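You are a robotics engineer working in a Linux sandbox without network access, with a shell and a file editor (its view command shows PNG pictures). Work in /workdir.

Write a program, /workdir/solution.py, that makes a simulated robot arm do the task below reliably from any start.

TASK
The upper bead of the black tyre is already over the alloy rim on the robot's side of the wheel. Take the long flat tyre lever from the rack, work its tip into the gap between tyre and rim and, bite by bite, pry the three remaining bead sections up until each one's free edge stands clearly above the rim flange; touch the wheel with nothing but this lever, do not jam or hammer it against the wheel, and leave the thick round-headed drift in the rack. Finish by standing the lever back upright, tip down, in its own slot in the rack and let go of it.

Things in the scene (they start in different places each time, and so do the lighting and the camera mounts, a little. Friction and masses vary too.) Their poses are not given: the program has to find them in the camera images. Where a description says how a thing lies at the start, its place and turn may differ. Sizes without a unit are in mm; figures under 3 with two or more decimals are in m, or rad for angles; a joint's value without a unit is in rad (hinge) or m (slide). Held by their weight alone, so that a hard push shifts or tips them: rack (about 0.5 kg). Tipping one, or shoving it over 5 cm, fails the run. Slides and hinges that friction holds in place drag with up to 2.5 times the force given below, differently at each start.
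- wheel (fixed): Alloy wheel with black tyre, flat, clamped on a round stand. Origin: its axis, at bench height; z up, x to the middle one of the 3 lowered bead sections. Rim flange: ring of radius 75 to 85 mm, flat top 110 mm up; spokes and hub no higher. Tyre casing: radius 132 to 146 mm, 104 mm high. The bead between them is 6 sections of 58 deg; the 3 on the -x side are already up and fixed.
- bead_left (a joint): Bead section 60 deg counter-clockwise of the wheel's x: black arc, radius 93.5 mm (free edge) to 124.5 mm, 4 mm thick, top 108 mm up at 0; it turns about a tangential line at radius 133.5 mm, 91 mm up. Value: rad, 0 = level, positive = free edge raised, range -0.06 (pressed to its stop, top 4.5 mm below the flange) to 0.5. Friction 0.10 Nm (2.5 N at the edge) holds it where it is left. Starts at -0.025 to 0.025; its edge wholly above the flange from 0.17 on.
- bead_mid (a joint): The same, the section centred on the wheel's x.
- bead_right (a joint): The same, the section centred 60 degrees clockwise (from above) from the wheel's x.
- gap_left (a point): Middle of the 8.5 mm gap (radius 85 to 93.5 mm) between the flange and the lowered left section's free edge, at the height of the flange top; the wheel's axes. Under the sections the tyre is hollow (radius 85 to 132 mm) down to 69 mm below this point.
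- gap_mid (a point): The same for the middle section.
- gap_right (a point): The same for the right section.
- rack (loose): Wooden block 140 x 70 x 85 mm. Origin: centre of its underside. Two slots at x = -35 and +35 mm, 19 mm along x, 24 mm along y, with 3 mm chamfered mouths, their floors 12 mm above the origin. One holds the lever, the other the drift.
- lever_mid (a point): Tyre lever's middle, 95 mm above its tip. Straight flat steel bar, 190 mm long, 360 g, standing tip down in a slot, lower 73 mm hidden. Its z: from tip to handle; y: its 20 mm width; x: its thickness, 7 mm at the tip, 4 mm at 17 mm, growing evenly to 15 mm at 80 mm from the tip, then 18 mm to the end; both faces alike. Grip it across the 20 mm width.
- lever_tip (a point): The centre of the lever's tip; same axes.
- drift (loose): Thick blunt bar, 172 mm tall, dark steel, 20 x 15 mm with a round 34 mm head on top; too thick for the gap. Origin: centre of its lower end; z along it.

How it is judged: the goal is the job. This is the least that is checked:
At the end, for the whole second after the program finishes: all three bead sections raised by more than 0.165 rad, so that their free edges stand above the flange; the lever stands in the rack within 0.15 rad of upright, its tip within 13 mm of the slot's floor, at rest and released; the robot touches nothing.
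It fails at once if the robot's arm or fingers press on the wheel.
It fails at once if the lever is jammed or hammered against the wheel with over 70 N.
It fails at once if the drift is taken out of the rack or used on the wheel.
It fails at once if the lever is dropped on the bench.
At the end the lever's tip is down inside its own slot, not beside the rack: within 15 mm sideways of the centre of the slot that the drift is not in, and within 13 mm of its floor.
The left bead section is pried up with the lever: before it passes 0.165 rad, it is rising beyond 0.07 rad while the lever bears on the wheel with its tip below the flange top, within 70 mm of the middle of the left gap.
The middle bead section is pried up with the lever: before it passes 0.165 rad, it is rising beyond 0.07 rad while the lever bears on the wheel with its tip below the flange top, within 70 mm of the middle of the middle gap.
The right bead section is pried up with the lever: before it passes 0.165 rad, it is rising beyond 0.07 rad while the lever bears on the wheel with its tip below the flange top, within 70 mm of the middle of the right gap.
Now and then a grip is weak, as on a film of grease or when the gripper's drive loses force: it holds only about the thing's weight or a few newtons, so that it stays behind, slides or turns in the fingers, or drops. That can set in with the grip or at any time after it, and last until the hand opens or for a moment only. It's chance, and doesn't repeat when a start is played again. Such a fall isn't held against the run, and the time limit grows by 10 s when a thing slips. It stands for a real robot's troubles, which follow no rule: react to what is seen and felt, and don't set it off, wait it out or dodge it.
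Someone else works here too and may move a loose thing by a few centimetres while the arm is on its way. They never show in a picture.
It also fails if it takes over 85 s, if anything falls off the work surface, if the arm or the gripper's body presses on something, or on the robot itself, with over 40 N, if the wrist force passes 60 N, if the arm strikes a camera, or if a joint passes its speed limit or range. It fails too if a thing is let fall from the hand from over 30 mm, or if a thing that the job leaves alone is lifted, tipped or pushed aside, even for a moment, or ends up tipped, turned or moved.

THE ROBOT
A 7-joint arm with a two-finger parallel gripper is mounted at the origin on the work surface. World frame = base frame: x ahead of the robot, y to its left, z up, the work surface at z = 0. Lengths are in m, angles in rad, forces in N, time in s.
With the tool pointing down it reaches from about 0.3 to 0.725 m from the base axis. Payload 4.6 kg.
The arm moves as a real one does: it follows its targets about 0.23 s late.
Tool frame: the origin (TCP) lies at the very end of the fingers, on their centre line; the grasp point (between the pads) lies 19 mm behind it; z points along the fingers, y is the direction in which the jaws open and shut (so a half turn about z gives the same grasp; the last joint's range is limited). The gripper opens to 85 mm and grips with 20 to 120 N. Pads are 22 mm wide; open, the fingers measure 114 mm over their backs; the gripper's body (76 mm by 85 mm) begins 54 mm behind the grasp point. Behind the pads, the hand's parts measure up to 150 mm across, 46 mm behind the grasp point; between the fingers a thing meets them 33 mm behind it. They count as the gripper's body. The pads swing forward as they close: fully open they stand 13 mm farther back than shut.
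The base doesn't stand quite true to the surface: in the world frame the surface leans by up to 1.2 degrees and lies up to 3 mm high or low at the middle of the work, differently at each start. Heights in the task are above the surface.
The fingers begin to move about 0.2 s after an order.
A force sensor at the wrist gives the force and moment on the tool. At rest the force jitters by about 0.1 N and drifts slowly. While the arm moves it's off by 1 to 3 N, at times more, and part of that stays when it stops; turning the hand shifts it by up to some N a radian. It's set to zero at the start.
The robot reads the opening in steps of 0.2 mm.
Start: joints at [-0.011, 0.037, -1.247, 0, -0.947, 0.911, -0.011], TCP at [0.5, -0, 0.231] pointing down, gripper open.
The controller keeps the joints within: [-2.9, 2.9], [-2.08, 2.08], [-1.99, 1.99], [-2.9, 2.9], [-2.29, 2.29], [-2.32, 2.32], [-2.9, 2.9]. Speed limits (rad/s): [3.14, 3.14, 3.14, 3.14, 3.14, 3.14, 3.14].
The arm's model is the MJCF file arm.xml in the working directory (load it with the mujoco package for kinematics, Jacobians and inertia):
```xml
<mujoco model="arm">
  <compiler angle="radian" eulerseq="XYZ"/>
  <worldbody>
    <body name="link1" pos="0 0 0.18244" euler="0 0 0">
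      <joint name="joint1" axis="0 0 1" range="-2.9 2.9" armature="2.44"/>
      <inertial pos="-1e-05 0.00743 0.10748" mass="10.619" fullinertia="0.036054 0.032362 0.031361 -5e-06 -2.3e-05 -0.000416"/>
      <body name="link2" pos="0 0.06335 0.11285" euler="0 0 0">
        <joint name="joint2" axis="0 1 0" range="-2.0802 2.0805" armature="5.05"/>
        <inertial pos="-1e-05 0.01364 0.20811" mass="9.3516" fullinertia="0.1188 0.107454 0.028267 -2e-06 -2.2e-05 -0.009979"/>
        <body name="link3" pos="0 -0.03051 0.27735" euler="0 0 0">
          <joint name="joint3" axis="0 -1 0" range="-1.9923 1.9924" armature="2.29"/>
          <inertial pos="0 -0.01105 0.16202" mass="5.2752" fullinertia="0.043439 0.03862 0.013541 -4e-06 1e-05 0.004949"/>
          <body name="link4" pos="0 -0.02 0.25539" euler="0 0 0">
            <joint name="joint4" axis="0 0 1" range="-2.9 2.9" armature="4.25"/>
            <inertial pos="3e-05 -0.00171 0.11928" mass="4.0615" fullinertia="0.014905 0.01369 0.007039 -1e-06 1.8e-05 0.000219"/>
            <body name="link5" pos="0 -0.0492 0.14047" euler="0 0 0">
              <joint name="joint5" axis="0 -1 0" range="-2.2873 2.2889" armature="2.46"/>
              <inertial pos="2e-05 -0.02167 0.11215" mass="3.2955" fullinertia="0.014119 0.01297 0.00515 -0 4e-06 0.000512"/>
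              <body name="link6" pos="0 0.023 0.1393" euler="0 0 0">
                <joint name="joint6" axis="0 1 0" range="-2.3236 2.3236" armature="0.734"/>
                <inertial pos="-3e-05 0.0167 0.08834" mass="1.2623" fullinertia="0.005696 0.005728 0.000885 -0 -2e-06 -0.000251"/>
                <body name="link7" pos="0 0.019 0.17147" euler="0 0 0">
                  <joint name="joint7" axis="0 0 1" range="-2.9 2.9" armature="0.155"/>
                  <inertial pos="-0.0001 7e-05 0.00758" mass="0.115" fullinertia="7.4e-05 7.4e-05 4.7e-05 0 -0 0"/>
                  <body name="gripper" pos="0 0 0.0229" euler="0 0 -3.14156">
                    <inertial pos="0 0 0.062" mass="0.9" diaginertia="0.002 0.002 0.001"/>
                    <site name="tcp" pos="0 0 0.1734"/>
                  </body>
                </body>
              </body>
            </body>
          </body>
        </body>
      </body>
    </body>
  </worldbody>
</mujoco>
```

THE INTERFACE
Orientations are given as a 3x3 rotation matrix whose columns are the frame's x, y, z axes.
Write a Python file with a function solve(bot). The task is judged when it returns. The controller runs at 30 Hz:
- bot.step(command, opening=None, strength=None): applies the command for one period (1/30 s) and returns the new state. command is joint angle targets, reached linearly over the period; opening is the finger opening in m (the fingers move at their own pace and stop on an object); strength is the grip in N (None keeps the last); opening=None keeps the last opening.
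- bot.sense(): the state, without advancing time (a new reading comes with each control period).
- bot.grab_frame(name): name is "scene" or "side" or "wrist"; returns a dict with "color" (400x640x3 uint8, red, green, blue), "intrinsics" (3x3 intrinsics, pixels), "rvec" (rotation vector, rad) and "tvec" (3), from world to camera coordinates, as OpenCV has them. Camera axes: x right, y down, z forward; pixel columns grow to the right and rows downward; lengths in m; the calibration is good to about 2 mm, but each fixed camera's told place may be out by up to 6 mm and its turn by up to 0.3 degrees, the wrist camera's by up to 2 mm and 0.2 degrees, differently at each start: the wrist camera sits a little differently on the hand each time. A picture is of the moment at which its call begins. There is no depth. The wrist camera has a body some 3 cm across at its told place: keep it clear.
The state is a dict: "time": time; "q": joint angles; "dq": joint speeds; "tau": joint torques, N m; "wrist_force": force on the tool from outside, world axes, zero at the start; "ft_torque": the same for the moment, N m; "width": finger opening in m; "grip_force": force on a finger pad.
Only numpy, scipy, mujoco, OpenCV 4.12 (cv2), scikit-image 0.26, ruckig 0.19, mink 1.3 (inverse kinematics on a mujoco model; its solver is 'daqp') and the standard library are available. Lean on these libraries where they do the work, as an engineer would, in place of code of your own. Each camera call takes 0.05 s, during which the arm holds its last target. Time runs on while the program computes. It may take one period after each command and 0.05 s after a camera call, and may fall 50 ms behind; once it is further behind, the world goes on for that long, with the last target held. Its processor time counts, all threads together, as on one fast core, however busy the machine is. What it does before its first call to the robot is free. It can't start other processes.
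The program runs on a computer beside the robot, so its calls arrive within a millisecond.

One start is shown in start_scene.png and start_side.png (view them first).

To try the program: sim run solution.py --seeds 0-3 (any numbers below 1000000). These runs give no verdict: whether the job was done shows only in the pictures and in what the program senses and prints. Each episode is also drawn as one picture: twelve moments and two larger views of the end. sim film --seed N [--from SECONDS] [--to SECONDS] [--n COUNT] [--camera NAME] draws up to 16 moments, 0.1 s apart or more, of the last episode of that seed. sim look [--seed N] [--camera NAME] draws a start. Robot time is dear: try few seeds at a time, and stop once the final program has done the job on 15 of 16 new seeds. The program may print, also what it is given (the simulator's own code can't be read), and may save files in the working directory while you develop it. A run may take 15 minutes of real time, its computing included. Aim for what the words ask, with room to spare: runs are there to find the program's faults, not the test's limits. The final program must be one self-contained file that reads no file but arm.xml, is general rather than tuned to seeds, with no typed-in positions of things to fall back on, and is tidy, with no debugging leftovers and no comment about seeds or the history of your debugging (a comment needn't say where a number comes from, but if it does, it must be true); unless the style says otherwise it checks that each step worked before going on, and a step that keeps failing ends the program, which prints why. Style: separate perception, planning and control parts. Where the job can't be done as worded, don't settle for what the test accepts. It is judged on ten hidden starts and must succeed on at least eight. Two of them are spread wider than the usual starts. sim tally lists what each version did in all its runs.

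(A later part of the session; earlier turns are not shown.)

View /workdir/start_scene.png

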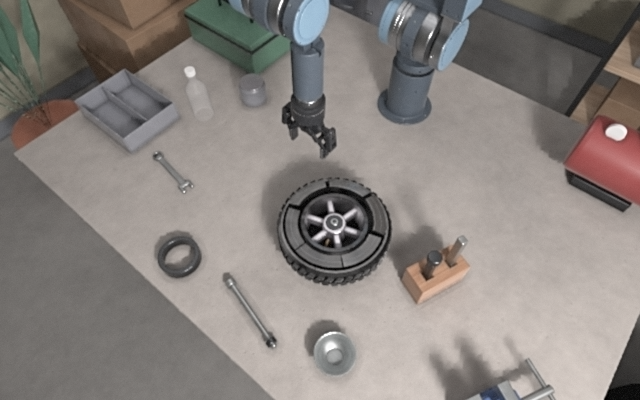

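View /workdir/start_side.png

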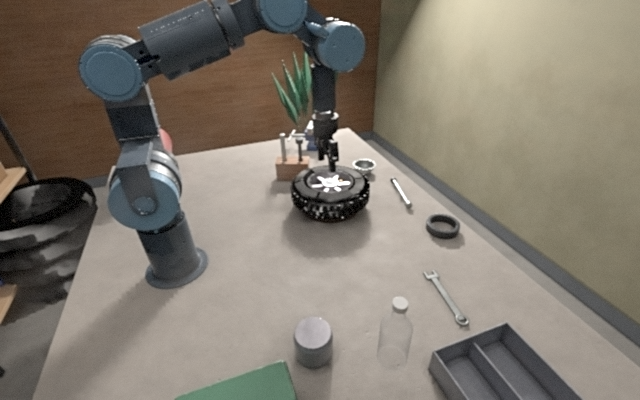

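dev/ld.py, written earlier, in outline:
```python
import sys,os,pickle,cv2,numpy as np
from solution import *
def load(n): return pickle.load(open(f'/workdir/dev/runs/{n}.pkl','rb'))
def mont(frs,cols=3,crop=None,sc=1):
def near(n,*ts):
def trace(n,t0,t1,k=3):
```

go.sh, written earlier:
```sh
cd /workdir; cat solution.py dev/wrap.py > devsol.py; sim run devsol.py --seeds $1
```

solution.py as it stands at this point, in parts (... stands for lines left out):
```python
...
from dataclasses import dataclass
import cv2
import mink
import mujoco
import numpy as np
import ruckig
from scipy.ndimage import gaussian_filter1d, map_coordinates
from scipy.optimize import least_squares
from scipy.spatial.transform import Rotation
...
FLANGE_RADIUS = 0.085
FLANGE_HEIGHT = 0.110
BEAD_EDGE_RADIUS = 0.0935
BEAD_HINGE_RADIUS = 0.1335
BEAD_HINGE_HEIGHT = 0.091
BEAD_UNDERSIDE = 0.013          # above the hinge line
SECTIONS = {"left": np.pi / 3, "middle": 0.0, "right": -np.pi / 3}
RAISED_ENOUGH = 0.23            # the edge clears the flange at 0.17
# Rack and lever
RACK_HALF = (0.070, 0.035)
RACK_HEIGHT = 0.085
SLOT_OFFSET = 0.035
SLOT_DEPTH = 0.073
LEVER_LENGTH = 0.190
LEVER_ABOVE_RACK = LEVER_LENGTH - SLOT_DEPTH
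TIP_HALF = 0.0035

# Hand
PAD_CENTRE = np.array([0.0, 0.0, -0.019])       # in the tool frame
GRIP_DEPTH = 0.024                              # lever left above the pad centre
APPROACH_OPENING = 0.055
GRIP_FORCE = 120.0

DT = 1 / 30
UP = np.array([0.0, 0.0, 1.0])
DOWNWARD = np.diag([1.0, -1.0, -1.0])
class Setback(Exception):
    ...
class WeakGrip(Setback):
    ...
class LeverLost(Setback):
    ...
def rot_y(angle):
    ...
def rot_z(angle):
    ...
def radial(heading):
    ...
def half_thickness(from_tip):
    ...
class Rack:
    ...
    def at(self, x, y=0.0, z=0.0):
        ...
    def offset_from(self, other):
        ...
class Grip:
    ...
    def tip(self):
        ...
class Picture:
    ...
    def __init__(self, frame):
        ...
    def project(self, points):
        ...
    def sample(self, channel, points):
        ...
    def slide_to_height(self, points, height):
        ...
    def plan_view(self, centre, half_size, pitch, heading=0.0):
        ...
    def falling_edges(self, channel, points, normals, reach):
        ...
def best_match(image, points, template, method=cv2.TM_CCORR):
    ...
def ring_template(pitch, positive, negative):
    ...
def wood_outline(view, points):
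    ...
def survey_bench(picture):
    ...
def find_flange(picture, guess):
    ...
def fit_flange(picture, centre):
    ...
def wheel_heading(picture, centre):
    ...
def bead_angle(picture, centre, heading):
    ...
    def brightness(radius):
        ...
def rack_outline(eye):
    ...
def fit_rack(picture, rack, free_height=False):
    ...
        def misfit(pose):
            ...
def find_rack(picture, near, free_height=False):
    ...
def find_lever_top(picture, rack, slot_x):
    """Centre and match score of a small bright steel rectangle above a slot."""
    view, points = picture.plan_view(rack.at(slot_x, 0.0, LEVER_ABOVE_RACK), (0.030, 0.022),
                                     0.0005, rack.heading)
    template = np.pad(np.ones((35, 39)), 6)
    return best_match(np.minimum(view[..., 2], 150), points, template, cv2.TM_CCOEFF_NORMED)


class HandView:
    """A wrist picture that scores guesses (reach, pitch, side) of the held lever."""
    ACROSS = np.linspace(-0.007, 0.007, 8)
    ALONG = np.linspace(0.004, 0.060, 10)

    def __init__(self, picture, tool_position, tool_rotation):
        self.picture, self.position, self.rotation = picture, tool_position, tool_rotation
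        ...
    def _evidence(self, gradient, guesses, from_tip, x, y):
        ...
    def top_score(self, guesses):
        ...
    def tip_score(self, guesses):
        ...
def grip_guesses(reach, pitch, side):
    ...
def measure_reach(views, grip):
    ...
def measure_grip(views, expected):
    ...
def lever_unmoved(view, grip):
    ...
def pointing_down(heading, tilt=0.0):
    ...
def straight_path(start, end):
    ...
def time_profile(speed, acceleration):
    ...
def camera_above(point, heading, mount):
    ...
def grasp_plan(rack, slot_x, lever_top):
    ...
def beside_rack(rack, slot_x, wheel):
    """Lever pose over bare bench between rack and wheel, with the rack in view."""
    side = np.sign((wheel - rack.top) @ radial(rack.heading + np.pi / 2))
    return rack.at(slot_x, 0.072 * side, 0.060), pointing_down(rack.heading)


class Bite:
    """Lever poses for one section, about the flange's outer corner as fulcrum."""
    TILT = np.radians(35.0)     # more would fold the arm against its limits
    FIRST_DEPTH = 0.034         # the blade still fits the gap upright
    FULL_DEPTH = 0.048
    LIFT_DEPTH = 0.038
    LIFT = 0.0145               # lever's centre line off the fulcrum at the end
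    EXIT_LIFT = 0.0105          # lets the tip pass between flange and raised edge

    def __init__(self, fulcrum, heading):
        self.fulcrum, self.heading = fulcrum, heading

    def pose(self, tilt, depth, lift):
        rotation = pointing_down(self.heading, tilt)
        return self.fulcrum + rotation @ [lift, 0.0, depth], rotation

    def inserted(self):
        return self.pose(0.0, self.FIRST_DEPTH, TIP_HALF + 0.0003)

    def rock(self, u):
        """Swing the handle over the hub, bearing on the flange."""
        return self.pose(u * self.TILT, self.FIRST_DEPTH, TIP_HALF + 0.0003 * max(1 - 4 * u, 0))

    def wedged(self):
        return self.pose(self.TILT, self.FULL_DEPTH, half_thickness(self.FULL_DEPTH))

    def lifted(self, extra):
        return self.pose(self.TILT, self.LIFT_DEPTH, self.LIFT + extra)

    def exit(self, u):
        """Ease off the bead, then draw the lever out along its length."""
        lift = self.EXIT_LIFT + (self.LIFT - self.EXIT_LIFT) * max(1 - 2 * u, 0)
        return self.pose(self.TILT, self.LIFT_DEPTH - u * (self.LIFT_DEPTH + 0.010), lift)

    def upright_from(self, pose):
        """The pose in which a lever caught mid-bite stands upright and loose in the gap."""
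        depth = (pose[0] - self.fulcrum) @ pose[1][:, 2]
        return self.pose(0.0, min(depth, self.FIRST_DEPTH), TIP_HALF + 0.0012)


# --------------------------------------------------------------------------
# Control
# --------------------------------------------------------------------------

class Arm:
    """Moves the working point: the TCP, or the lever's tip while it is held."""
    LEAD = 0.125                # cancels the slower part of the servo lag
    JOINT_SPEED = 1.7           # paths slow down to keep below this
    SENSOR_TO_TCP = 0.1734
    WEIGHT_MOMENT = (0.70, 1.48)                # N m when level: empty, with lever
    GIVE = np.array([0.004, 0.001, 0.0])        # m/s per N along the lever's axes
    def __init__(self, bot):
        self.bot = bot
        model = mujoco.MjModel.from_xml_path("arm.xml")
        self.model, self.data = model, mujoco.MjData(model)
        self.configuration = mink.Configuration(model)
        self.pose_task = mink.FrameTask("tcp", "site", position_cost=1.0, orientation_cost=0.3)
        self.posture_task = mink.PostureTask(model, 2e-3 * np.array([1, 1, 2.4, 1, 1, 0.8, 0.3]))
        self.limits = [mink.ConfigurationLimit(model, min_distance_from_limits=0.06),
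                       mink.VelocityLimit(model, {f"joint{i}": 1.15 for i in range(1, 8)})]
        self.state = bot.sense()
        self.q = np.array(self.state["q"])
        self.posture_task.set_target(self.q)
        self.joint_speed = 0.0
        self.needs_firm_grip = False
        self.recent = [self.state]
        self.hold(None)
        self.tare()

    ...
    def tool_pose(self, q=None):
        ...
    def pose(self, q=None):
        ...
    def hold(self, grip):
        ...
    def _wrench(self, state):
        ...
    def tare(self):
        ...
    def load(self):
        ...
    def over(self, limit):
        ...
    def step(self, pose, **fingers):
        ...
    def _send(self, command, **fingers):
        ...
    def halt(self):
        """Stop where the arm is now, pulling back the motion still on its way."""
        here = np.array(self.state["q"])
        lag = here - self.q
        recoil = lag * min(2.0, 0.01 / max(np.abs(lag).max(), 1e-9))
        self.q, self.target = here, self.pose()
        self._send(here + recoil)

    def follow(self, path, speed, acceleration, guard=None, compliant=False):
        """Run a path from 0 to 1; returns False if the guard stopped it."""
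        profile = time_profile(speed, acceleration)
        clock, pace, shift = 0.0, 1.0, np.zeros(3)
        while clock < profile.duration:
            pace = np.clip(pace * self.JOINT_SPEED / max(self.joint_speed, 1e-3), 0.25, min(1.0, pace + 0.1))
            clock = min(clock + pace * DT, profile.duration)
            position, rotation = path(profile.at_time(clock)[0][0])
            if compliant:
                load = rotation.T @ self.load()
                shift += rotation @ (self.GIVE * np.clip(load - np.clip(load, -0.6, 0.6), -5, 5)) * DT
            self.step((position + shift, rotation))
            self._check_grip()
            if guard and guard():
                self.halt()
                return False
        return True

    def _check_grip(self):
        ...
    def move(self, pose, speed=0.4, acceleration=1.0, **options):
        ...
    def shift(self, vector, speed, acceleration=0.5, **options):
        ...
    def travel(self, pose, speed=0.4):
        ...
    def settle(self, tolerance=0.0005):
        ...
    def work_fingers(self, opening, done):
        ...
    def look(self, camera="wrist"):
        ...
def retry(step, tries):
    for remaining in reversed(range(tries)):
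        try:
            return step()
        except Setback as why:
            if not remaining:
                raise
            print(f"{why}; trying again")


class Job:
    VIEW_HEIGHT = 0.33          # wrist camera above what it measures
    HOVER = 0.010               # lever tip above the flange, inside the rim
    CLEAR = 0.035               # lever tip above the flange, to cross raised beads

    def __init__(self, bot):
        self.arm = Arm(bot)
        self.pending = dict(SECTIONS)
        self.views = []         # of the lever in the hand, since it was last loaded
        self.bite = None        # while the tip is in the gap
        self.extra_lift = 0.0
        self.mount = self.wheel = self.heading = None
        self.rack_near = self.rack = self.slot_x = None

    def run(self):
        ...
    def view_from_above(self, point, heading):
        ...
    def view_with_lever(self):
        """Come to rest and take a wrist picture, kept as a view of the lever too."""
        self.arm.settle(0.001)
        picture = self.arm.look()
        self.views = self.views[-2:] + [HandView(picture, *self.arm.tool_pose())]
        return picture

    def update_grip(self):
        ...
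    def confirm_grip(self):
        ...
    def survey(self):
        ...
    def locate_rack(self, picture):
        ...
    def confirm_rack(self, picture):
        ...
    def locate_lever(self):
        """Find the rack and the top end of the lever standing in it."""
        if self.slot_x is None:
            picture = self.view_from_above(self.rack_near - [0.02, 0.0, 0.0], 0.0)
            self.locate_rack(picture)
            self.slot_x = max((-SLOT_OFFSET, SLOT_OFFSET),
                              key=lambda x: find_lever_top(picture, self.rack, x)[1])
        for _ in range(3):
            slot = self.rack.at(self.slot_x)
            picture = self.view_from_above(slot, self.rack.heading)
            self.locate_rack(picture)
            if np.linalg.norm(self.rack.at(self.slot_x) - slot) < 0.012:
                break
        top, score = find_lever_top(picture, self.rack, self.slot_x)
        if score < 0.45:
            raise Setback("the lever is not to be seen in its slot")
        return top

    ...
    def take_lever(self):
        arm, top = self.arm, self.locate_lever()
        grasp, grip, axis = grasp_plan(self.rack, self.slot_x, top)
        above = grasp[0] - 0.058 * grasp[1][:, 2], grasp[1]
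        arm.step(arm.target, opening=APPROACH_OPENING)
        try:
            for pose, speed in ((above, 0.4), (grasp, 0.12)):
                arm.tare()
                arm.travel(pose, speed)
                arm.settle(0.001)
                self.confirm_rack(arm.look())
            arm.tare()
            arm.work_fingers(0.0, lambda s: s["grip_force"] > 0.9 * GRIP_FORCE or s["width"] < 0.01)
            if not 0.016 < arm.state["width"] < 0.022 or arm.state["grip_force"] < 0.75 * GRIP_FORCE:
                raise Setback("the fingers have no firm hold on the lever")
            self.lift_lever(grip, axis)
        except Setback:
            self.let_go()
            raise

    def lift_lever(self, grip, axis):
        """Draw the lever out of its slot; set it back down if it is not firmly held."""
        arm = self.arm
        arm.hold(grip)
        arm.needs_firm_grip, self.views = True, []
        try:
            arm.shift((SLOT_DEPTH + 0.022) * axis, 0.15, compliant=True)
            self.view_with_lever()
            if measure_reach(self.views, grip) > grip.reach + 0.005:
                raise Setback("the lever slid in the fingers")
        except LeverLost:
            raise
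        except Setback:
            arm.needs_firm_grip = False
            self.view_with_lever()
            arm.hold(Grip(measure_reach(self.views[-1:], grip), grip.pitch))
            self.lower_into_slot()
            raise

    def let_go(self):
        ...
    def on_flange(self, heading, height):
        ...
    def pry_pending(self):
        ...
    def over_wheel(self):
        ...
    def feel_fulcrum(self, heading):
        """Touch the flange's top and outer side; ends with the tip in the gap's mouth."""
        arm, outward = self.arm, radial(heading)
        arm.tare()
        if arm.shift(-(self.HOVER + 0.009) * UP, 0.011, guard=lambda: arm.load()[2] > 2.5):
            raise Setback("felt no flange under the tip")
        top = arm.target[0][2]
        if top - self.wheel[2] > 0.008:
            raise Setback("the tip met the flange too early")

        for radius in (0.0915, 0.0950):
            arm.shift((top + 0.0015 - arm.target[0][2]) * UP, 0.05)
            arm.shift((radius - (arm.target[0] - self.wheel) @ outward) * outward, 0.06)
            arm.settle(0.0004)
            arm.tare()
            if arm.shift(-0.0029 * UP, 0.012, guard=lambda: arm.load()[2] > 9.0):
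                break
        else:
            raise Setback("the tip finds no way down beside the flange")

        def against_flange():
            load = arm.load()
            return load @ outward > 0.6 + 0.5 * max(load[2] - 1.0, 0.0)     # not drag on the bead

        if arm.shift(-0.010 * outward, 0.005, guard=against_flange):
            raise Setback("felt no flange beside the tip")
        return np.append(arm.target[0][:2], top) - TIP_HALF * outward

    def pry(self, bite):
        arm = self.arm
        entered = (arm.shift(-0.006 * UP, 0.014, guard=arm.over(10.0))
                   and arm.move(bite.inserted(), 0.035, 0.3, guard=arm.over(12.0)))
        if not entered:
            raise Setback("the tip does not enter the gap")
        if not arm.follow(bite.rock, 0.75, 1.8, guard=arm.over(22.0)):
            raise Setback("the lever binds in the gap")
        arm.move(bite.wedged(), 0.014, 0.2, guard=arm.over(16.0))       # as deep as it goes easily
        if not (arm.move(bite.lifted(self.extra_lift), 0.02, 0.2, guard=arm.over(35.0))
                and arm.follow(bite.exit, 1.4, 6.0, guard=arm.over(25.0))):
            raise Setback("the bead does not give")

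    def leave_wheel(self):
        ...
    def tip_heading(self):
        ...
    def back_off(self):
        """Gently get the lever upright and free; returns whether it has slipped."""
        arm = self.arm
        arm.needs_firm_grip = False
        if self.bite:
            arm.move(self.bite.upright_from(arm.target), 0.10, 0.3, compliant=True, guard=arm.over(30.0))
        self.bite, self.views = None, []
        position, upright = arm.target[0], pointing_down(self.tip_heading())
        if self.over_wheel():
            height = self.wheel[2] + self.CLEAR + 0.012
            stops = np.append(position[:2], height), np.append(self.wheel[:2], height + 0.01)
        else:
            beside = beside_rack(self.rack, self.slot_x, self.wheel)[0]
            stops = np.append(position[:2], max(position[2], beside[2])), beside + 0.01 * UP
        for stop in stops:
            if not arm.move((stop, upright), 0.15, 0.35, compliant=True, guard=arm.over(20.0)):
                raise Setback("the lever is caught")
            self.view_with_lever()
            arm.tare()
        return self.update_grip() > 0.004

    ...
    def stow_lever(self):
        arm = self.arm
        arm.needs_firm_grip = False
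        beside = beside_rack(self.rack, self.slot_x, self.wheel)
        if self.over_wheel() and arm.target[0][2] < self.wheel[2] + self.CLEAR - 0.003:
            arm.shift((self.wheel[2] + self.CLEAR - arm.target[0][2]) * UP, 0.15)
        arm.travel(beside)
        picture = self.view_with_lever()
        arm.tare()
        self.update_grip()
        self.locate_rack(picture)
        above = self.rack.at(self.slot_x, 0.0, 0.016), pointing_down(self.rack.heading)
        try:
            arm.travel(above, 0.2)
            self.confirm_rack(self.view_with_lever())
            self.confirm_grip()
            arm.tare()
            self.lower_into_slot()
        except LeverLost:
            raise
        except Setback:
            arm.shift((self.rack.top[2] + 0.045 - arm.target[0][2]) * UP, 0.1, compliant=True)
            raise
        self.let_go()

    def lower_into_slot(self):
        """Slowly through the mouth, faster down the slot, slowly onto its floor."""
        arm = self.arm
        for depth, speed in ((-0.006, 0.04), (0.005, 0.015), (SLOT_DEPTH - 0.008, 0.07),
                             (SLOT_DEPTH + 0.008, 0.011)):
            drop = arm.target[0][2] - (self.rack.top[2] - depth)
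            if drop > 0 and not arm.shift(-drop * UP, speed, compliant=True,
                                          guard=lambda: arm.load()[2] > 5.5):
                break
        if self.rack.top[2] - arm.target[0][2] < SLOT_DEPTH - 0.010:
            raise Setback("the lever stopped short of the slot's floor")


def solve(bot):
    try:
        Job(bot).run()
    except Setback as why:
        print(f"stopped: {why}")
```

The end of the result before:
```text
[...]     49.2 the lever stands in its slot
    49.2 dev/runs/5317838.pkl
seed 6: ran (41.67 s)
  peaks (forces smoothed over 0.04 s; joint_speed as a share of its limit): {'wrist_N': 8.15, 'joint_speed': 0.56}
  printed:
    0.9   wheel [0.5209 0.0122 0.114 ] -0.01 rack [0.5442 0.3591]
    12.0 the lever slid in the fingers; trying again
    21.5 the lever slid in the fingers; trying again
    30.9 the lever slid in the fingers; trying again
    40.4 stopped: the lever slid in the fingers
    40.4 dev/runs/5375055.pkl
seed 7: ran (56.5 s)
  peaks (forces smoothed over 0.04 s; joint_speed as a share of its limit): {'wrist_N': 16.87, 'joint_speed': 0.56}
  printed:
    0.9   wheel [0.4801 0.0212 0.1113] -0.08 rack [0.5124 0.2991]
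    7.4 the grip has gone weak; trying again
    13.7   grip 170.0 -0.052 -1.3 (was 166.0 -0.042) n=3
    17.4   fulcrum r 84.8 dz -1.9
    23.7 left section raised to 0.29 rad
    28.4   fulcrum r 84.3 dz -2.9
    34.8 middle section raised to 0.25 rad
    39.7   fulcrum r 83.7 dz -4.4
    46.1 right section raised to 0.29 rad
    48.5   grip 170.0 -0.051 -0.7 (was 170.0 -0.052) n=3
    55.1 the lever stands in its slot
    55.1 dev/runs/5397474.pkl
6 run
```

```bash
cd /workdir/dev; cat > t10.py <<'E'
from ld import *
import itertools,io,contextlib
for n in sys.argv[1:]:
    L=load(n)['log']; print('==',n)
    segs=[(k,list(g)) for k,g in itertools.groupby(L,lambda l:l['tag'])]
    row=''
    for k,g in segs:
        if k.startswith('pry:'):
            b=io.StringIO()
            with contextlib.redirect_stdout(b):
                import ld; ld.load=lambda n,g=g:dict(log=g); ld.trace(n,0,999,1)
            ls=np.array([[float(x) for x in r.split('[')[3].split(']')[0].split()] for r in b.getvalue().splitlines()])
            row+=' %s(%.1f) x[%.1f %.1f e%.1f] z%.0f|'%(k[4:],len(g)/30,ls[:,0].min(),ls[:,0].max(),ls[-1,0],ls[:,2].min())
        elif row: print(row); row=''
E
python t10.py 5324788 5335948 5317838 5397474; python -c "
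from ld import *
F=[f for n in (5375055,5397474,5335948,5324788) for f in [f for f in load(n)['frames'] if f['tag'].startswith(('take','lift'))][1:3]]
mont(F,8,(270,130,420,370),1.6)"
```

View /workdir/m.png

```text
== 5324788
 852(0.6) x[1.5 1.7 e1.6] z-0| 853(1.0) x[1.1 1.7 e1.5] z-0| 856(1.9) x[-0.7 2.6 e0.9] z-6| 858(0.8) x[0.5 2.0 e1.4] z-18| 859(0.8) x[-6.6 1.4 e-6.0] z-4| 860(1.1) x[-6.1 -0.0 e-0.0] z-1|
 852(0.6) x[0.7 1.3 e1.0] z-1| 853(1.0) x[0.5 1.1 e0.7] z-1| 856(1.9) x[0.1 2.0 e1.8] z-2| 858(1.2) x[1.6 3.8 e1.8] z-13| 859(0.9) x[-3.7 2.0 e-3.2] z-7| 860(1.1) x[-3.2 0.1 e-0.0] z-1|
 852(0.6) x[0.8 1.3 e1.0] z-1| 853(1.0) x[-0.1 1.1 e0.4] z-1| 856(1.9) x[-1.8 0.8 e-1.4] z-2| 858(1.2) x[-3.2 0.7 e-1.9] z-6| 859(0.9) x[-3.6 -1.9 e-3.1] z-3| 860(1.1) x[-3.1 -0.0 e-0.0] z-2|
== 5335948
 852(0.6) x[0.9 1.4 e1.1] z-0| 853(1.0) x[0.1 1.1 e0.5] z-0| 856(1.9) x[0.3 5.7 e5.2] z-0| 858(1.0) x[5.8 8.0 e6.7] z-20| 859(0.7) x[-6.6 6.2 e-6.1] z-12| 860(1.1) x[-6.2 -0.1 e-0.2] z0|
 852(0.6) x[0.6 1.1 e0.7] z-1| 853(1.0) x[-0.2 0.7 e-0.1] z-1| 856(1.9) x[-0.1 6.6 e6.4] z-1| 858(1.2) x[6.6 8.9 e8.0] z-14| 859(1.0) x[-6.0 8.0 e-5.9] z-1| 860(1.1) x[-5.9 -0.2 e-0.2] z-0|
 852(0.6) x[0.6 1.1 e0.8] z-0| 853(1.0) x[0.0 0.8 e0.1] z-1| 856(1.9) x[-0.6 4.5 e4.5] z-0| 858(0.8) x[4.6 7.9 e7.1] z-18| 859(0.8) x[-4.9 6.7 e-3.7] z-14| 860(1.1) x[-3.7 -0.1 e-0.2] z-0|
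 852(0.6) x[1.4 1.6 e1.5] z-0| 853(1.0) x[0.5 1.6 e0.7] z-1| 856(1.9) x[0.0 6.8 e6.8] z-1| 858(0.9) x[7.1 8.8 e8.8] z-18| 859(0.8) x[-6.2 8.8 e-5.7] z-16| 860(1.1) x[-5.7 -0.2 e-0.2] z-0|
== 5317838
 852(0.6) x[1.3 1.6 e1.5] z-1| 853(1.0) x[1.2 1.8 e1.8] z-1| 856(1.9) x[1.6 4.1 e4.1] z-6| 858(0.7) x[4.6 6.4 e6.4] z-20| 859(0.8) x[-8.0 6.3 e-7.3] z-17| 860(1.1) x[-7.2 -0.9 e-0.9] z-3|
 852(0.6) x[0.6 1.3 e0.8] z-0| 853(1.0) x[0.3 1.1 e1.1] z-0| 856(1.9) x[0.8 3.1 e3.0] z-3| 858(0.8) x[2.7 5.2 e4.3] z-16| 859(0.8) x[-6.3 4.4 e-5.3] z-2| 860(1.1) x[-5.2 -0.8 e-0.9] z-2|
 852(0.6) x[0.5 1.2 e0.5] z-1| 853(1.0) x[-0.2 0.9 e0.9] z-0| 856(1.9) x[-0.4 1.6 e0.7] z-2| 858(1.2) x[0.6 2.9 e2.5] z-15| 859(0.9) x[-5.4 2.5 e-5.0] z-6| 860(1.1) x[-5.0 -0.8 e-0.9] z-1|
== 5397474
 852(0.6) x[0.9 1.4 e1.3] z-0| 853(1.0) x[0.9 1.9 e1.9] z-1| 856(1.9) x[1.2 6.1 e6.1] z-2| 858(0.9) x[6.8 8.8 e8.8] z-21| 859(0.8) x[-4.0 8.4 e-3.9] z-17| 860(1.1) x[-3.9 -0.3 e-0.4] z-2|
 852(0.6) x[0.4 1.2 e0.7] z-0| 853(1.0) x[0.3 1.0 e1.0] z-1| 856(1.9) x[-0.0 3.4 e3.2] z-1| 858(0.9) x[2.7 4.2 e4.2] z-22| 859(0.8) x[-7.2 4.4 e-6.6] z-3| 860(1.1) x[-6.6 0.4 e-0.3] z-2|
 852(0.6) x[0.8 1.3 e0.9] z-1| 853(1.0) x[-0.1 1.0 e0.1] z-0| 856(1.9) x[0.1 3.1 e3.1] z-2| 858(1.0) x[3.6 5.9 e5.9] z-20| 859(0.8) x[-6.4 5.8 e-6.0] z-16| 860(1.1) x[-6.0 -0.3 e-0.4] z-2|
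```

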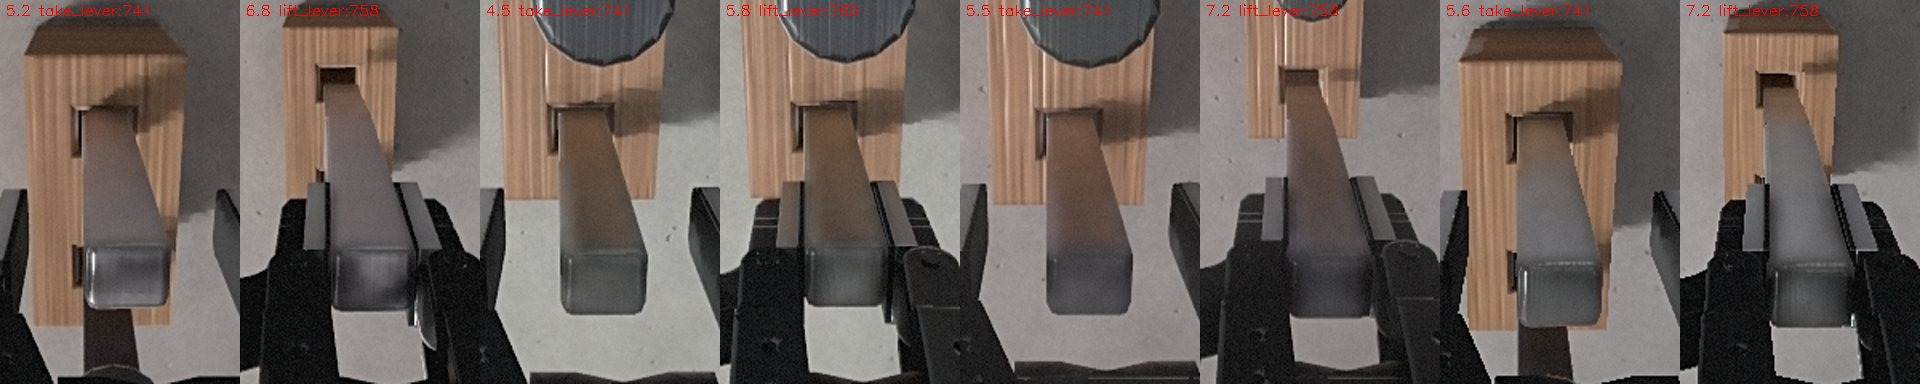

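```bash
cd /workdir; python - <<'E'
s=open('solution.py').read()
def rep(a,b,n=1):
    global s
    assert s.count(a)==n,(s.count(a),a); s=s.replace(a,b)
rep("GIVE = np.array([0.004, 0.001, 0.0])  ","GIVE = np.array([0.003, 0.001, 0.0])  ")
rep('''    def follow(self, path, speed, acceleration, guard=None, compliant=False):
        """Run a path from 0 to 1; returns False if the guard stopped it."""
        profile = time_profile(speed, acceleration)
        clock, pace, shift = 0.0, 1.0, np.zeros(3)
''','''    def follow(self, path, speed, acceleration, guard=None, side_load=None):
        """Run a path from 0 to 1; returns False if the guard stopped it.

        With a side_load the lever gives way sideways so as to keep that force on
        its face; self.given is how far it has done so.
        """
        profile = time_profile(speed, acceleration)
        clock, pace, self.given = 0.0, 1.0, np.zeros(3)
''')
rep('''            if compliant:
                load = rotation.T @ self.load()
                shift += rotation @ (self.GIVE * np.clip(load - np.clip(load, -0.6, 0.6), -5, 5)) * DT
            self.step((position + shift, rotation))
''','''            if side_load is not None:
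                excess = rotation.T @ self.load() - [side_load, 0.0, 0.0]
                excess = np.clip(excess - np.clip(excess, -0.5, 0.5), -5.0, 5.0)
                self.given += rotation @ (self.GIVE * excess) * DT
            self.step((position + self.given, rotation))
''')
s=s.replace("compliant=True","side_load=0.0")
rep('''        self.joint_speed = 0.0
''','''        self.joint_speed = 0.0
        self.given = np.zeros(3)
''')
rep('''        if not arm.follow(bite.rock, 0.75, 1.8, guard=arm.over(22.0)):
            raise Setback("the lever binds in the gap")
        arm.move(bite.wedged(), 0.014, 0.2, guard=arm.over(16.0))       # as deep as it goes easily
''','''        if not arm.follow(bite.rock, 0.75, 1.8, guard=arm.over(22.0), side_load=self.BEARING):
            raise Setback("the lever binds in the gap")
        bite.fulcrum = bite.fulcrum + arm.given
        # Feed the thickening blade over the fulcrum, as far as it goes easily.
        arm.move(bite.wedged(), 0.014, 0.2, guard=arm.over(16.0), side_load=self.BEARING)
        bite.fulcrum = bite.fulcrum + arm.given
''')
rep('''to cross raised beads
''','''to cross raised beads
    BEARING = 2.5               # net force that keeps the lever on the flange
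''')
rep("LIFT = 0.0145 ","LIFT = 0.0150 ")
rep('''                arm.settle(0.001)
                self.confirm_rack(arm.look())
            arm.tare()
''','''                self.confirm_rack(self.view_with_lever())
            grip.reach = min(measure_reach(self.views[-1:], grip), grip.reach + 0.008)
            arm.tare()
''')
rep('''        arm.needs_firm_grip, self.views = True, []
''','''        arm.needs_firm_grip, self.views = True, []
        self.slot_floor = arm.target[0][2]
''')
rep("grip.reach + 0.005:","grip.reach + 0.004:")
rep("self.rack_near = self.rack = self.slot_x = None","self.rack_near = self.rack = self.slot_x = self.slot_floor = None")
rep('''        above = self.rack.at(self.slot_x, 0.0, 0.016), pointing_down(self.rack.heading)
''','''        mouth = np.append(self.rack.at(self.slot_x)[:2], self.slot_floor + SLOT_DEPTH)
        above = mouth + 0.016 * UP, pointing_down(self.rack.heading)
''')
rep("arm.shift((self.rack.top[2] + 0.045 - arm.target[0][2]) * UP","arm.shift((mouth[2] + 0.045 - arm.target[0][2]) * UP")
rep('''        for depth, speed in ((-0.006, 0.04), (0.005, 0.015), (SLOT_DEPTH - 0.008, 0.07),
                             (SLOT_DEPTH + 0.008, 0.011)):
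            drop = arm.target[0][2] - (self.rack.top[2] - depth)
''','''        for height, speed in ((SLOT_DEPTH + 0.006, 0.04), (SLOT_DEPTH - 0.005, 0.015),
                              (0.007, 0.07), (-0.008, 0.011)):
            drop = arm.target[0][2] - (self.slot_floor + height)
''')
rep("if self.rack.top[2] - arm.target[0][2] < SLOT_DEPTH - 0.010:","if arm.target[0][2] > self.slot_floor + 0.010:")
open('solution.py','w').write(s)
w=open('dev/wrap.py').read()
w=w.replace("def solve(bot):","""_p=Job.pry
def _pry(s,bite):
    l=bite.lifted
    def lifted(e):
        P=s.arm.look(); a=bead_angle(P,fit_flange(P,s.wheel),bite.heading); print('  on fulcrum: angle %.2f load'%a,(s.arm.load()@s.arm.target[1]).round(1)); return l(e)
    if os.path.exists('dev/fulcrum'): bite.lifted=lifted
    _p(s,bite)
Job.pry=_pry
def solve(bot):""")
open('dev/wrap.py','w').write(w)
E
touch dev/fulcrum; sh go.sh 4,6,8,9 | grep -v drawn
```

```text
seed 4: ran (52.58 s)
  peaks (forces smoothed over 0.04 s; joint_speed as a share of its limit): {'wrist_N': 14.41, 'joint_speed': 0.55}
  printed:
    1.0   wheel [ 0.5691 -0.1318  0.1116] -0.54 rack [0.5938 0.3325]
    9.6   grip 168.5 -0.051 0.7 (was 170.0 -0.042) n=3
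    13.6   fulcrum r 84.8 dz -3.5
    18.0   on fulcrum: angle 0.11 load [ 2.2 -0.3 -2.5]
    20.0 left section raised to 0.30 rad
    24.6   fulcrum r 84.6 dz -3.3
    29.3   on fulcrum: angle 0.14 load [ 2.2 -0.1 -1.5]
    31.4 middle section raised to 0.41 rad
    35.9   fulcrum r 84.5 dz -2.2
    40.4   on fulcrum: angle 0.12 load [  2.8   1.6 -17.6]
    42.4 right section raised to 0.32 rad
    45.2   grip 168.5 -0.050 2.0 (was 168.5 -0.051) n=3
    51.2 the lever stands in its slot
    51.2 dev/runs/5532025.pkl
seed 6: ran (52.15 s)
  peaks (forces smoothed over 0.04 s; joint_speed as a share of its limit): {'wrist_N': 14.73, 'joint_speed': 0.56}
  printed:
    0.9   wheel [0.5209 0.0122 0.114 ] -0.01 rack [0.5442 0.3591]
    8.8   grip 170.9 -0.047 0.0 (was 172.7 -0.042) n=3
    13.0   fulcrum r 84.3 dz -4.5
    17.4   on fulcrum: angle 0.10 load [  3.   -1.1 -17.2]
    19.4 left section raised to 0.31 rad
    24.2   fulcrum r 84.0 dz -5.6
    28.7   on fulcrum: angle 0.11 load [ 1.4 -0.3 -3.3]
    30.8 middle section raised to 0.39 rad
    35.4   fulcrum r 83.6 dz -5.1
    40.0   on fulcrum: angle 0.10 load [  3.1   1.2 -18.9]
    42.0 right section raised to 0.30 rad
    44.7   grip 171.2 -0.047 0.0 (was 170.9 -0.047) n=3
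    50.8 the lever stands in its slot
    50.8 dev/runs/5530828.pkl
seed 8: ran (57.42 s)
  peaks (forces smoothed over 0.04 s; joint_speed as a share of its limit): {'wrist_N': 15.71, 'joint_speed': 0.56}
  printed:
    1.0   wheel [ 0.5484 -0.0254  0.1104] -0.03 rack [0.494 0.238]
    8.0 the grip has gone weak; trying again
    14.4   grip 170.6 -0.068 0.0 (was 170.9 -0.063) n=3
    18.4   fulcrum r 85.0 dz -4.7
    22.8   on fulcrum: angle 0.10 load [  2.4  -1.4 -20. ]
    24.8 left section raised to 0.29 rad
    29.4   fulcrum r 84.7 dz -4.9
    34.1   on fulcrum: angle 0.13 load [ 1.6 -0.1 -2.9]
    36.2 middle section raised to 0.30 rad
    40.8   fulcrum r 84.5 dz -4.5
    45.5   on fulcrum: angle 0.12 load [ 3.4 -0.7 -2.9]
    47.7 right section raised to 0.30 rad
    50.0   grip 169.7 -0.068 0.7 (was 170.6 -0.068) n=3
    56.1 the lever stands in its slot
    56.1 dev/runs/5548855.pkl
seed 9: ran (49.58 s)
  peaks (forces smoothed over 0.04 s; joint_speed as a share of its limit): {'wrist_N': 15.78, 'joint_speed': 0.55}
  printed:
    1.0   wheel [0.5074 0.0193 0.1101] 0.00 rack [0.5792 0.295 ]
    8.6   grip 165.8 -0.057 2.0 (was 167.3 -0.063) n=3
    12.0   fulcrum r 86.1 dz 0.0
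    16.2   on fulcrum: angle 0.11 load [  2.7  -1.5 -18.1]
    18.2 left section raised to 0.28 rad
    22.6   fulcrum r 85.7 dz -0.2
    27.0   on fulcrum: angle 0.12 load [  2.4  -0.  -19.6]
    28.9 middle section raised to 0.28 rad
    33.4   fulcrum r 85.3 dz 0.9
    37.7   on fulcrum: angle 0.11 load [  2.9   1.3 -19.1]
    39.7 right section raised to 0.30 rad
    42.1   grip 166.1 -0.058 2.0 (was 165.8 -0.057) n=3
    48.2 the lever stands in its slot
    48.2 dev/runs/5534576.pkl
4 run
```

```bash
cd /workdir/dev; cat > t11.py <<'E'
from ld import *
ims=[]
for n in sys.argv[1:]:
    F=[f for f in load(n)['frames'] if f['tag'].startswith('locate_lever')]
    P=Picture(F[0]); rack=find_rack(P,np.r_[P.eye[:2],.085],True); sx=max((-.035,.035),key=lambda x:find_lever_top(P,rack,x)[1])
    print(n,rack.top,[round(find_lever_top(P,rack,x)[1],2) for x in(sx,-sx)],end=' ')
    col=[]
    for f in (F[1],F[-1]):
        P=Picture(f); r=find_rack(P,rack.top); t,sc=find_lever_top(P,r,sx); print('z2 %.4f'%find_rack(P,rack.top,True).top[2],((t-r.at(sx))@rot_z(r.heading))[:2]*1e3,'%.2f'%sc,end=' ')
        v,_=P.plan_view(t,(.025,.0199),.0002,r.heading); v=np.ascontiguousarray(v[::-1,::-1,::-1]).astype(np.uint8)
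        cv2.rectangle(v,(50,80),(150,170),(0,255,0)); col.append(v)
    print(); ims.append(np.vstack(col))
cv2.imwrite('../m.png',np.hstack(ims))
E
python t11.py 5532025 5530828 5548855 5534576 5324788 5319214 5317838 5397474
```

View /workdir/m.png

```text
5532025 [0.599 0.32  0.085] [np.float32(0.69), np.float32(0.32)] z2 0.0842 [7.5 2. ] 0.68 z2 0.0846 [-11.5   3.5] 0.73 
5530828 [0.517 0.345 0.09 ] [np.float32(0.7), np.float32(0.32)] z2 0.0900 [ 7.5 -0.5] 0.73 z2 0.0911 [-15.5  -0.5] 0.73 
5548855 [0.476 0.226 0.085] [np.float32(0.65), np.float32(0.28)] z2 0.0839 [7.5 1.5] 0.77 z2 0.0856 [-11.5   2. ] 0.73 
5534576 [0.575 0.28  0.082] [np.float32(0.47), np.float32(0.35)] z2 0.0823 [10.  2.] 0.68 z2 0.0830 [-9.   3.5] 0.70 
5324788 [0.575 0.375 0.089] [np.float32(0.35), np.float32(0.21)] z2 0.0905 [ 9.5 -2. ] 0.63 z2 0.0892 [-7. -2.] 0.65 
5319214 [0.375 0.355 0.083] [np.float32(0.37), np.float32(0.27)] z2 0.0827 [ 7. -1.] 0.63 z2 0.0826 [ 8.5 -1. ] 0.66 
5317838 [0.43  0.249 0.087] [np.float32(0.42), np.float32(0.22)] z2 0.0876 [10.  0.] 0.61 z2 0.0882 [-8.5 -1.5] 0.68 
5397474 [0.511 0.278 0.091] [np.float32(0.67), np.float32(0.33)] z2 0.0901 [ 5.  -1.5] 0.70 z2 0.0902 [ 5.5 -1.5] 0.68
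```

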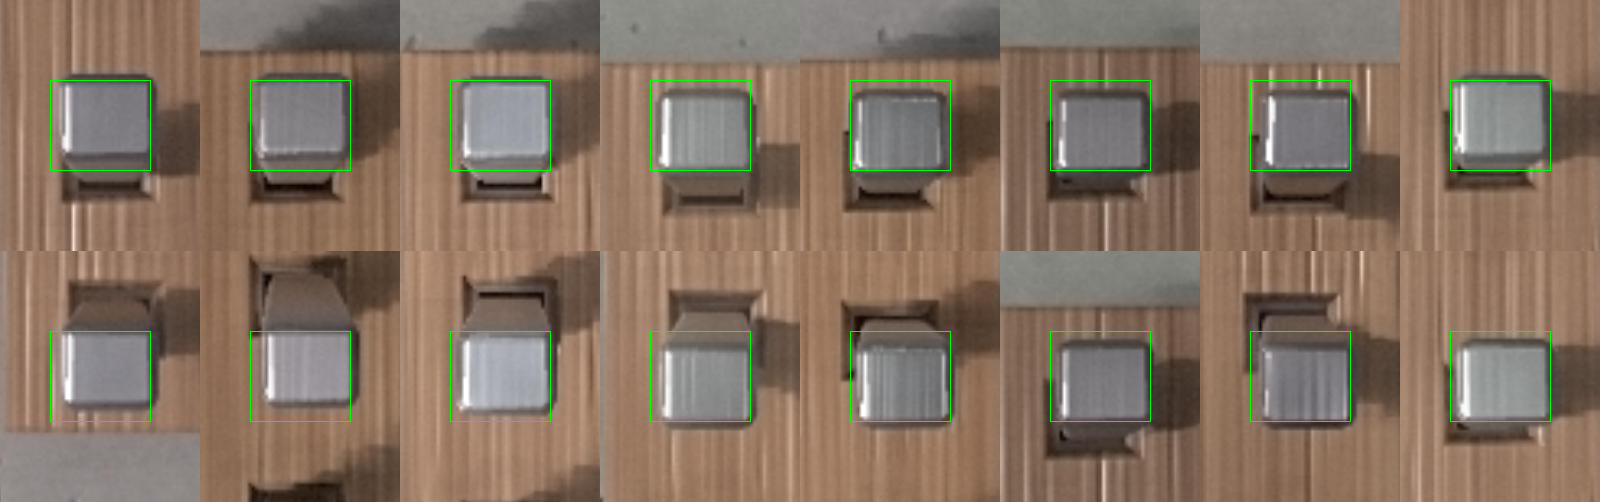

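```bash
cd /workdir; python - <<'E'
s=open('solution.py').read()
def rep(a,b,n=1):
    global s
    assert s.count(a)==n,(s.count(a),a); s=s.replace(a,b)
rep("template = np.pad(np.ones((35, 39)), 6)","template = np.pad(np.ones((29, 35)), 6)     # the flat of the end, inside its bevel")
rep('''class HandView:''','''def lever_slot(picture, rack):
    """Which slot holds the lever: a bright rectangle here, the drift's dark disc there."""
    def drift_score(slot_x):
        view, points = picture.plan_view(rack.at(slot_x, 0.0, DRIFT_ABOVE_RACK), (0.036, 0.030),
                                         0.001, rack.heading)
        outside = np.hypot(*np.mgrid[-21:22, -21:22]) > 17
        return best_match(view[..., 0], points, outside, cv2.TM_CCOEFF_NORMED)[1]

    return max((-SLOT_OFFSET, SLOT_OFFSET),
               key=lambda x: find_lever_top(picture, rack, x)[1] + drift_score(-x))


class HandView:''')
rep("TIP_HALF = 0.0035\n","DRIFT_ABOVE_RACK = 0.172 - SLOT_DEPTH\nTIP_HALF = 0.0035\n")
rep('''            self.slot_x = max((-SLOT_OFFSET, SLOT_OFFSET),
                              key=lambda x: find_lever_top(picture, self.rack, x)[1])
''','''            self.slot_x = lever_slot(picture, self.rack)
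''')
rep('''        if score < 0.45:
''','''        if score < 0.5:
            if self.slot_floor is None:     # never held yet, so it may be the other slot
                self.slot_x = None
''')
rep("-(self.HOVER + 0.009) * UP","-(self.HOVER + 0.011) * UP")
open('solution.py','w').write(s)
t=open('dev/t11.py').read()
t=t.replace("    col=[]","""    def ds(x):
        view, points = P.plan_view(rack.at(x, 0.0, DRIFT_ABOVE_RACK), (0.036, 0.030),0.001, rack.heading)
        return best_match(view[..., 0], points, np.hypot(*np.mgrid[-21:22, -21:22]) > 17, cv2.TM_CCOEFF_NORMED)[1]
    print('drift %.2f %.2f'%(ds(-sx),ds(sx)),lever_slot(P,rack)==sx,end=' ')
    col=[]""")
open('dev/t11.py','w').write(t)
E
cd dev; python t11.py 5532025 5530828 5548855 5534576 5324788 5319214 5317838 5397474
```

View /workdir/m.png

```text
5532025 [0.599 0.32  0.085] [np.float32(0.83), np.float32(0.36)] drift 0.73 0.38 True z2 0.0842 [9.  2.5] 0.80 z2 0.0846 [-9.5  3. ] 0.80 
5530828 [0.517 0.345 0.09 ] [np.float32(0.76), np.float32(0.33)] drift 0.78 0.28 True z2 0.0900 [9. 0.] 0.87 z2 0.0911 [-13.5  -1.5] 0.88 
5548855 [0.476 0.226 0.085] [np.float32(0.8), np.float32(0.36)] drift 0.85 0.42 True z2 0.0839 [8.5 0.5] 0.87 z2 0.0856 [-11.    1.5] 0.85 
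5534576 [0.575 0.28  0.082] [np.float32(0.61), np.float32(0.35)] drift 0.89 0.60 True z2 0.0823 [8.5 1.5] 0.83 z2 0.0830 [-10.5   3. ] 0.84 
5324788 [0.575 0.375 0.089] [np.float32(0.42), np.float32(0.34)] drift 0.84 0.46 True z2 0.0905 [ 8. -1.] 0.80 z2 0.0892 [-8.5 -2.5] 0.78 
5319214 [0.375 0.355 0.083] [np.float32(0.55), np.float32(0.34)] drift 0.84 0.53 True z2 0.0827 [ 5.5 -0.5] 0.84 z2 0.0826 [ 7. -1.] 0.86 
5317838 [0.43  0.249 0.087] [np.float32(0.55), np.float32(0.27)] drift 0.86 0.55 True z2 0.0876 [ 8.5 -1. ] 0.80 z2 0.0882 [-10.  -2.] 0.84 
5397474 [0.511 0.278 0.091] [np.float32(0.75), np.float32(0.33)] drift 0.70 0.18 True z2 0.0901 [ 6.5 -1. ] 0.88 z2 0.0902 [ 4.  -1.5] 0.88
```

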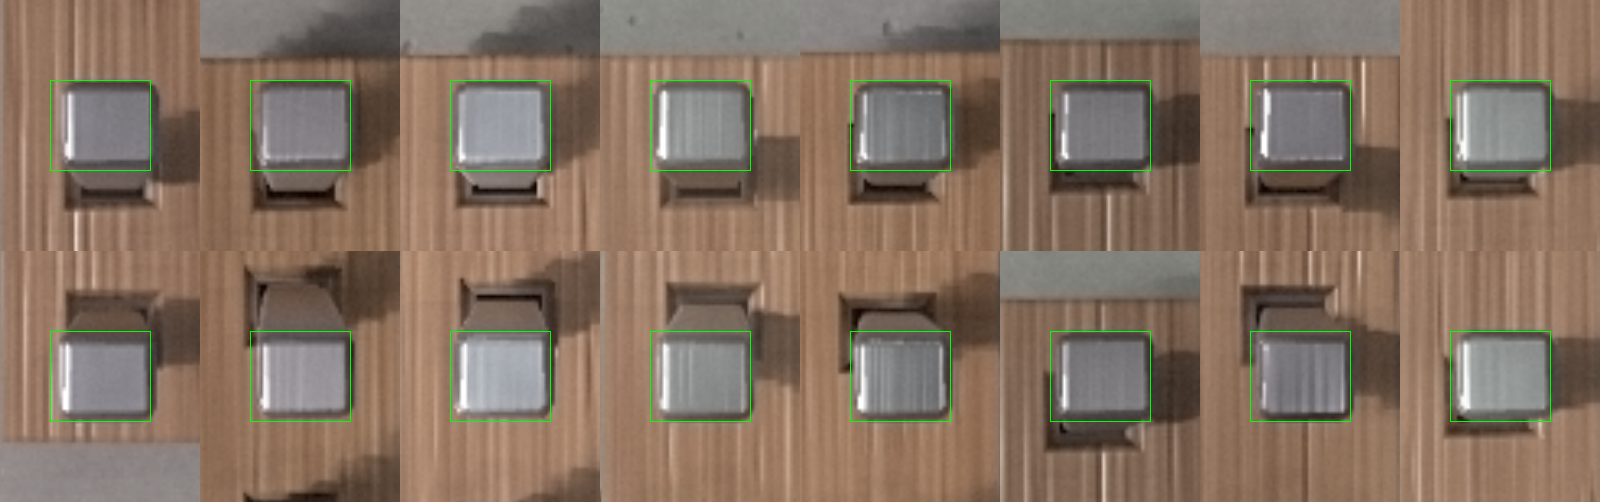

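```bash
cd /workdir; rm dev/fulcrum; sh go.sh 10-17 | grep -v -e drawn -e printed
```

```text
seed 10: ran (52.43 s)
  peaks (forces smoothed over 0.04 s; joint_speed as a share of its limit): {'wrist_N': 16.46, 'joint_speed': 0.58}
    1.0   wheel [ 0.5415 -0.1318  0.1087] -0.10 rack [0.4337 0.2423]
    9.4   grip 167.3 -0.059 0.0 (was 168.5 -0.055) n=3
    13.2   fulcrum r 84.9 dz -1.4
    20.0 left section raised to 0.34 rad
    24.7   fulcrum r 84.7 dz -2.6
    31.1 middle section raised to 0.31 rad
    35.8   fulcrum r 84.3 dz -2.4
    42.3 right section raised to 0.29 rad
    45.0   grip 167.0 -0.035 -0.7 (was 167.3 -0.059) n=3
    51.1 the lever stands in its slot
    51.1 dev/runs/5670089.pkl
seed 11: ran (53.13 s)
  peaks (forces smoothed over 0.04 s; joint_speed as a share of its limit): {'wrist_N': 17.01, 'joint_speed': 0.55}
    1.5   wheel [ 0.4777 -0.1676  0.108 ] -0.67 rack [0.5599 0.3464]
    10.8   grip 167.0 -0.035 1.3 (was 168.2 -0.029) n=3
    14.2   fulcrum r 85.9 dz -0.2
    20.6 left section raised to 0.29 rad
    24.9   fulcrum r 85.6 dz 0.2
    31.4 middle section raised to 0.30 rad
    35.7   fulcrum r 85.5 dz -0.2
    42.5 right section raised to 0.34 rad
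    45.6   grip 166.7 -0.035 0.7 (was 167.0 -0.035) n=3
    51.8 the lever stands in its slot
    51.8 dev/runs/5675946.pkl
seed 12: ran (51.3 s)
  peaks (forces smoothed over 0.04 s; joint_speed as a share of its limit): {'wrist_N': 15.21, 'joint_speed': 0.56}
    1.0   wheel [0.5785 0.0027 0.1143] -0.31 rack [0.436  0.2377]
    8.9   grip 168.5 -0.032 0.7 (was 170.9 -0.029) n=3
    12.7   fulcrum r 84.9 dz -1.2
    19.4 left section raised to 0.34 rad
    23.9   fulcrum r 84.9 dz -0.2
    30.2 middle section raised to 0.27 rad
    34.8   fulcrum r 84.6 dz -0.4
    41.5 right section raised to 0.34 rad
    44.0   grip 168.5 -0.031 0.7 (was 168.5 -0.032) n=3
    50.0 the lever stands in its slot
    50.0 dev/runs/5669148.pkl
seed 13: ran (52.87 s)
  peaks (forces smoothed over 0.04 s; joint_speed as a share of its limit): {'wrist_N': 12.92, 'joint_speed': 0.59}
    1.0   wheel [ 0.5771 -0.0206  0.1099] 0.23 rack [0.4654 0.3817]
    9.9   grip 167.6 -0.059 2.7 (was 167.6 -0.055) n=3
    13.6   fulcrum r 85.1 dz -0.9
    19.9 left section raised to 0.30 rad
    24.5   fulcrum r 85.0 dz -2.1
    31.3 middle section raised to 0.32 rad
    36.0   fulcrum r 84.4 dz -2.2
    42.4 right section raised to 0.31 rad
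    45.4   grip 167.0 -0.058 1.3 (was 167.6 -0.059) n=3
    51.5 the lever stands in its slot
    51.5 dev/runs/5671521.pkl
seed 14: ran (51.17 s)
  peaks (forces smoothed over 0.04 s; joint_speed as a share of its limit): {'wrist_N': 18.3, 'joint_speed': 0.6}
    0.9   wheel [ 0.5108 -0.0005  0.1104] 0.45 rack [0.6515 0.3138]
    9.3   grip 167.3 -0.036 1.3 (was 168.5 -0.033) n=3
    13.0   fulcrum r 85.3 dz -1.1
    19.3 left section raised to 0.29 rad
    23.5   fulcrum r 85.5 dz -0.2
    29.9 middle section raised to 0.29 rad
    34.4   fulcrum r 85.3 dz 0.3
    41.1 right section raised to 0.36 rad
    43.7   grip 167.3 -0.036 1.3 (was 167.3 -0.036) n=3
    49.8 the lever stands in its slot
    49.8 dev/runs/5737375.pkl
seed 15: ran (52.4 s)
  peaks (forces smoothed over 0.04 s; joint_speed as a share of its limit): {'wrist_N': 17.88, 'joint_speed': 0.56}
    1.0   wheel [ 0.5256 -0.0721  0.1065] -0.69 rack [0.4417 0.2819]
    9.5   grip 168.8 -0.044 -2.0 (was 170.0 -0.046) n=3
    13.1   fulcrum r 85.7 dz -0.9
    19.9 left section raised to 0.35 rad
    24.6   fulcrum r 85.3 dz -2.2
    31.4 middle section raised to 0.33 rad
    35.9   fulcrum r 85.0 dz -2.9
    42.3 right section raised to 0.40 rad
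    45.0   grip 169.1 -0.044 -2.0 (was 168.8 -0.044) n=3
    51.0 the lever stands in its slot
    51.0 dev/runs/5748594.pkl
seed 16: ran (53.53 s)
  peaks (forces smoothed over 0.04 s; joint_speed as a share of its limit): {'wrist_N': 14.66, 'joint_speed': 0.59}
    1.5   wheel [ 0.5439 -0.1719  0.1152] -0.10 rack [0.4346 0.4275]
    11.3   grip 166.4 -0.052 1.3 (was 167.6 -0.055) n=3
    14.8   fulcrum r 85.7 dz -0.8
    21.2 left section raised to 0.34 rad
    25.6   fulcrum r 85.5 dz -0.4
    31.9 middle section raised to 0.28 rad
    36.4   fulcrum r 84.9 dz 0.3
    42.8 right section raised to 0.32 rad
    46.0   grip 166.7 -0.052 0.7 (was 166.4 -0.052) n=3
    52.2 the lever stands in its slot
    52.2 dev/runs/5743435.pkl
seed 17: ran (54.0 s)
  peaks (forces smoothed over 0.04 s; joint_speed as a share of its limit): {'wrist_N': 16.42, 'joint_speed': 0.59}
    1.4   wheel [ 0.5896 -0.0772  0.1114] 0.03 rack [0.4055 0.3631]
    10.4   grip 169.7 -0.034 0.0 (was 170.6 -0.029) n=3
    14.2   fulcrum r 84.5 dz -1.7
    20.5 left section raised to 0.25 rad
    25.3   fulcrum r 84.2 dz -2.6
    32.1 middle section raised to 0.36 rad
    37.0   fulcrum r 83.7 dz -4.0
    43.4 right section raised to 0.31 rad
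    46.4   grip 170.6 -0.010 -0.7 (was 169.7 -0.034) n=3
    52.6 the lever stands in its slot
    52.6 dev/runs/5748222.pkl
8 run
```

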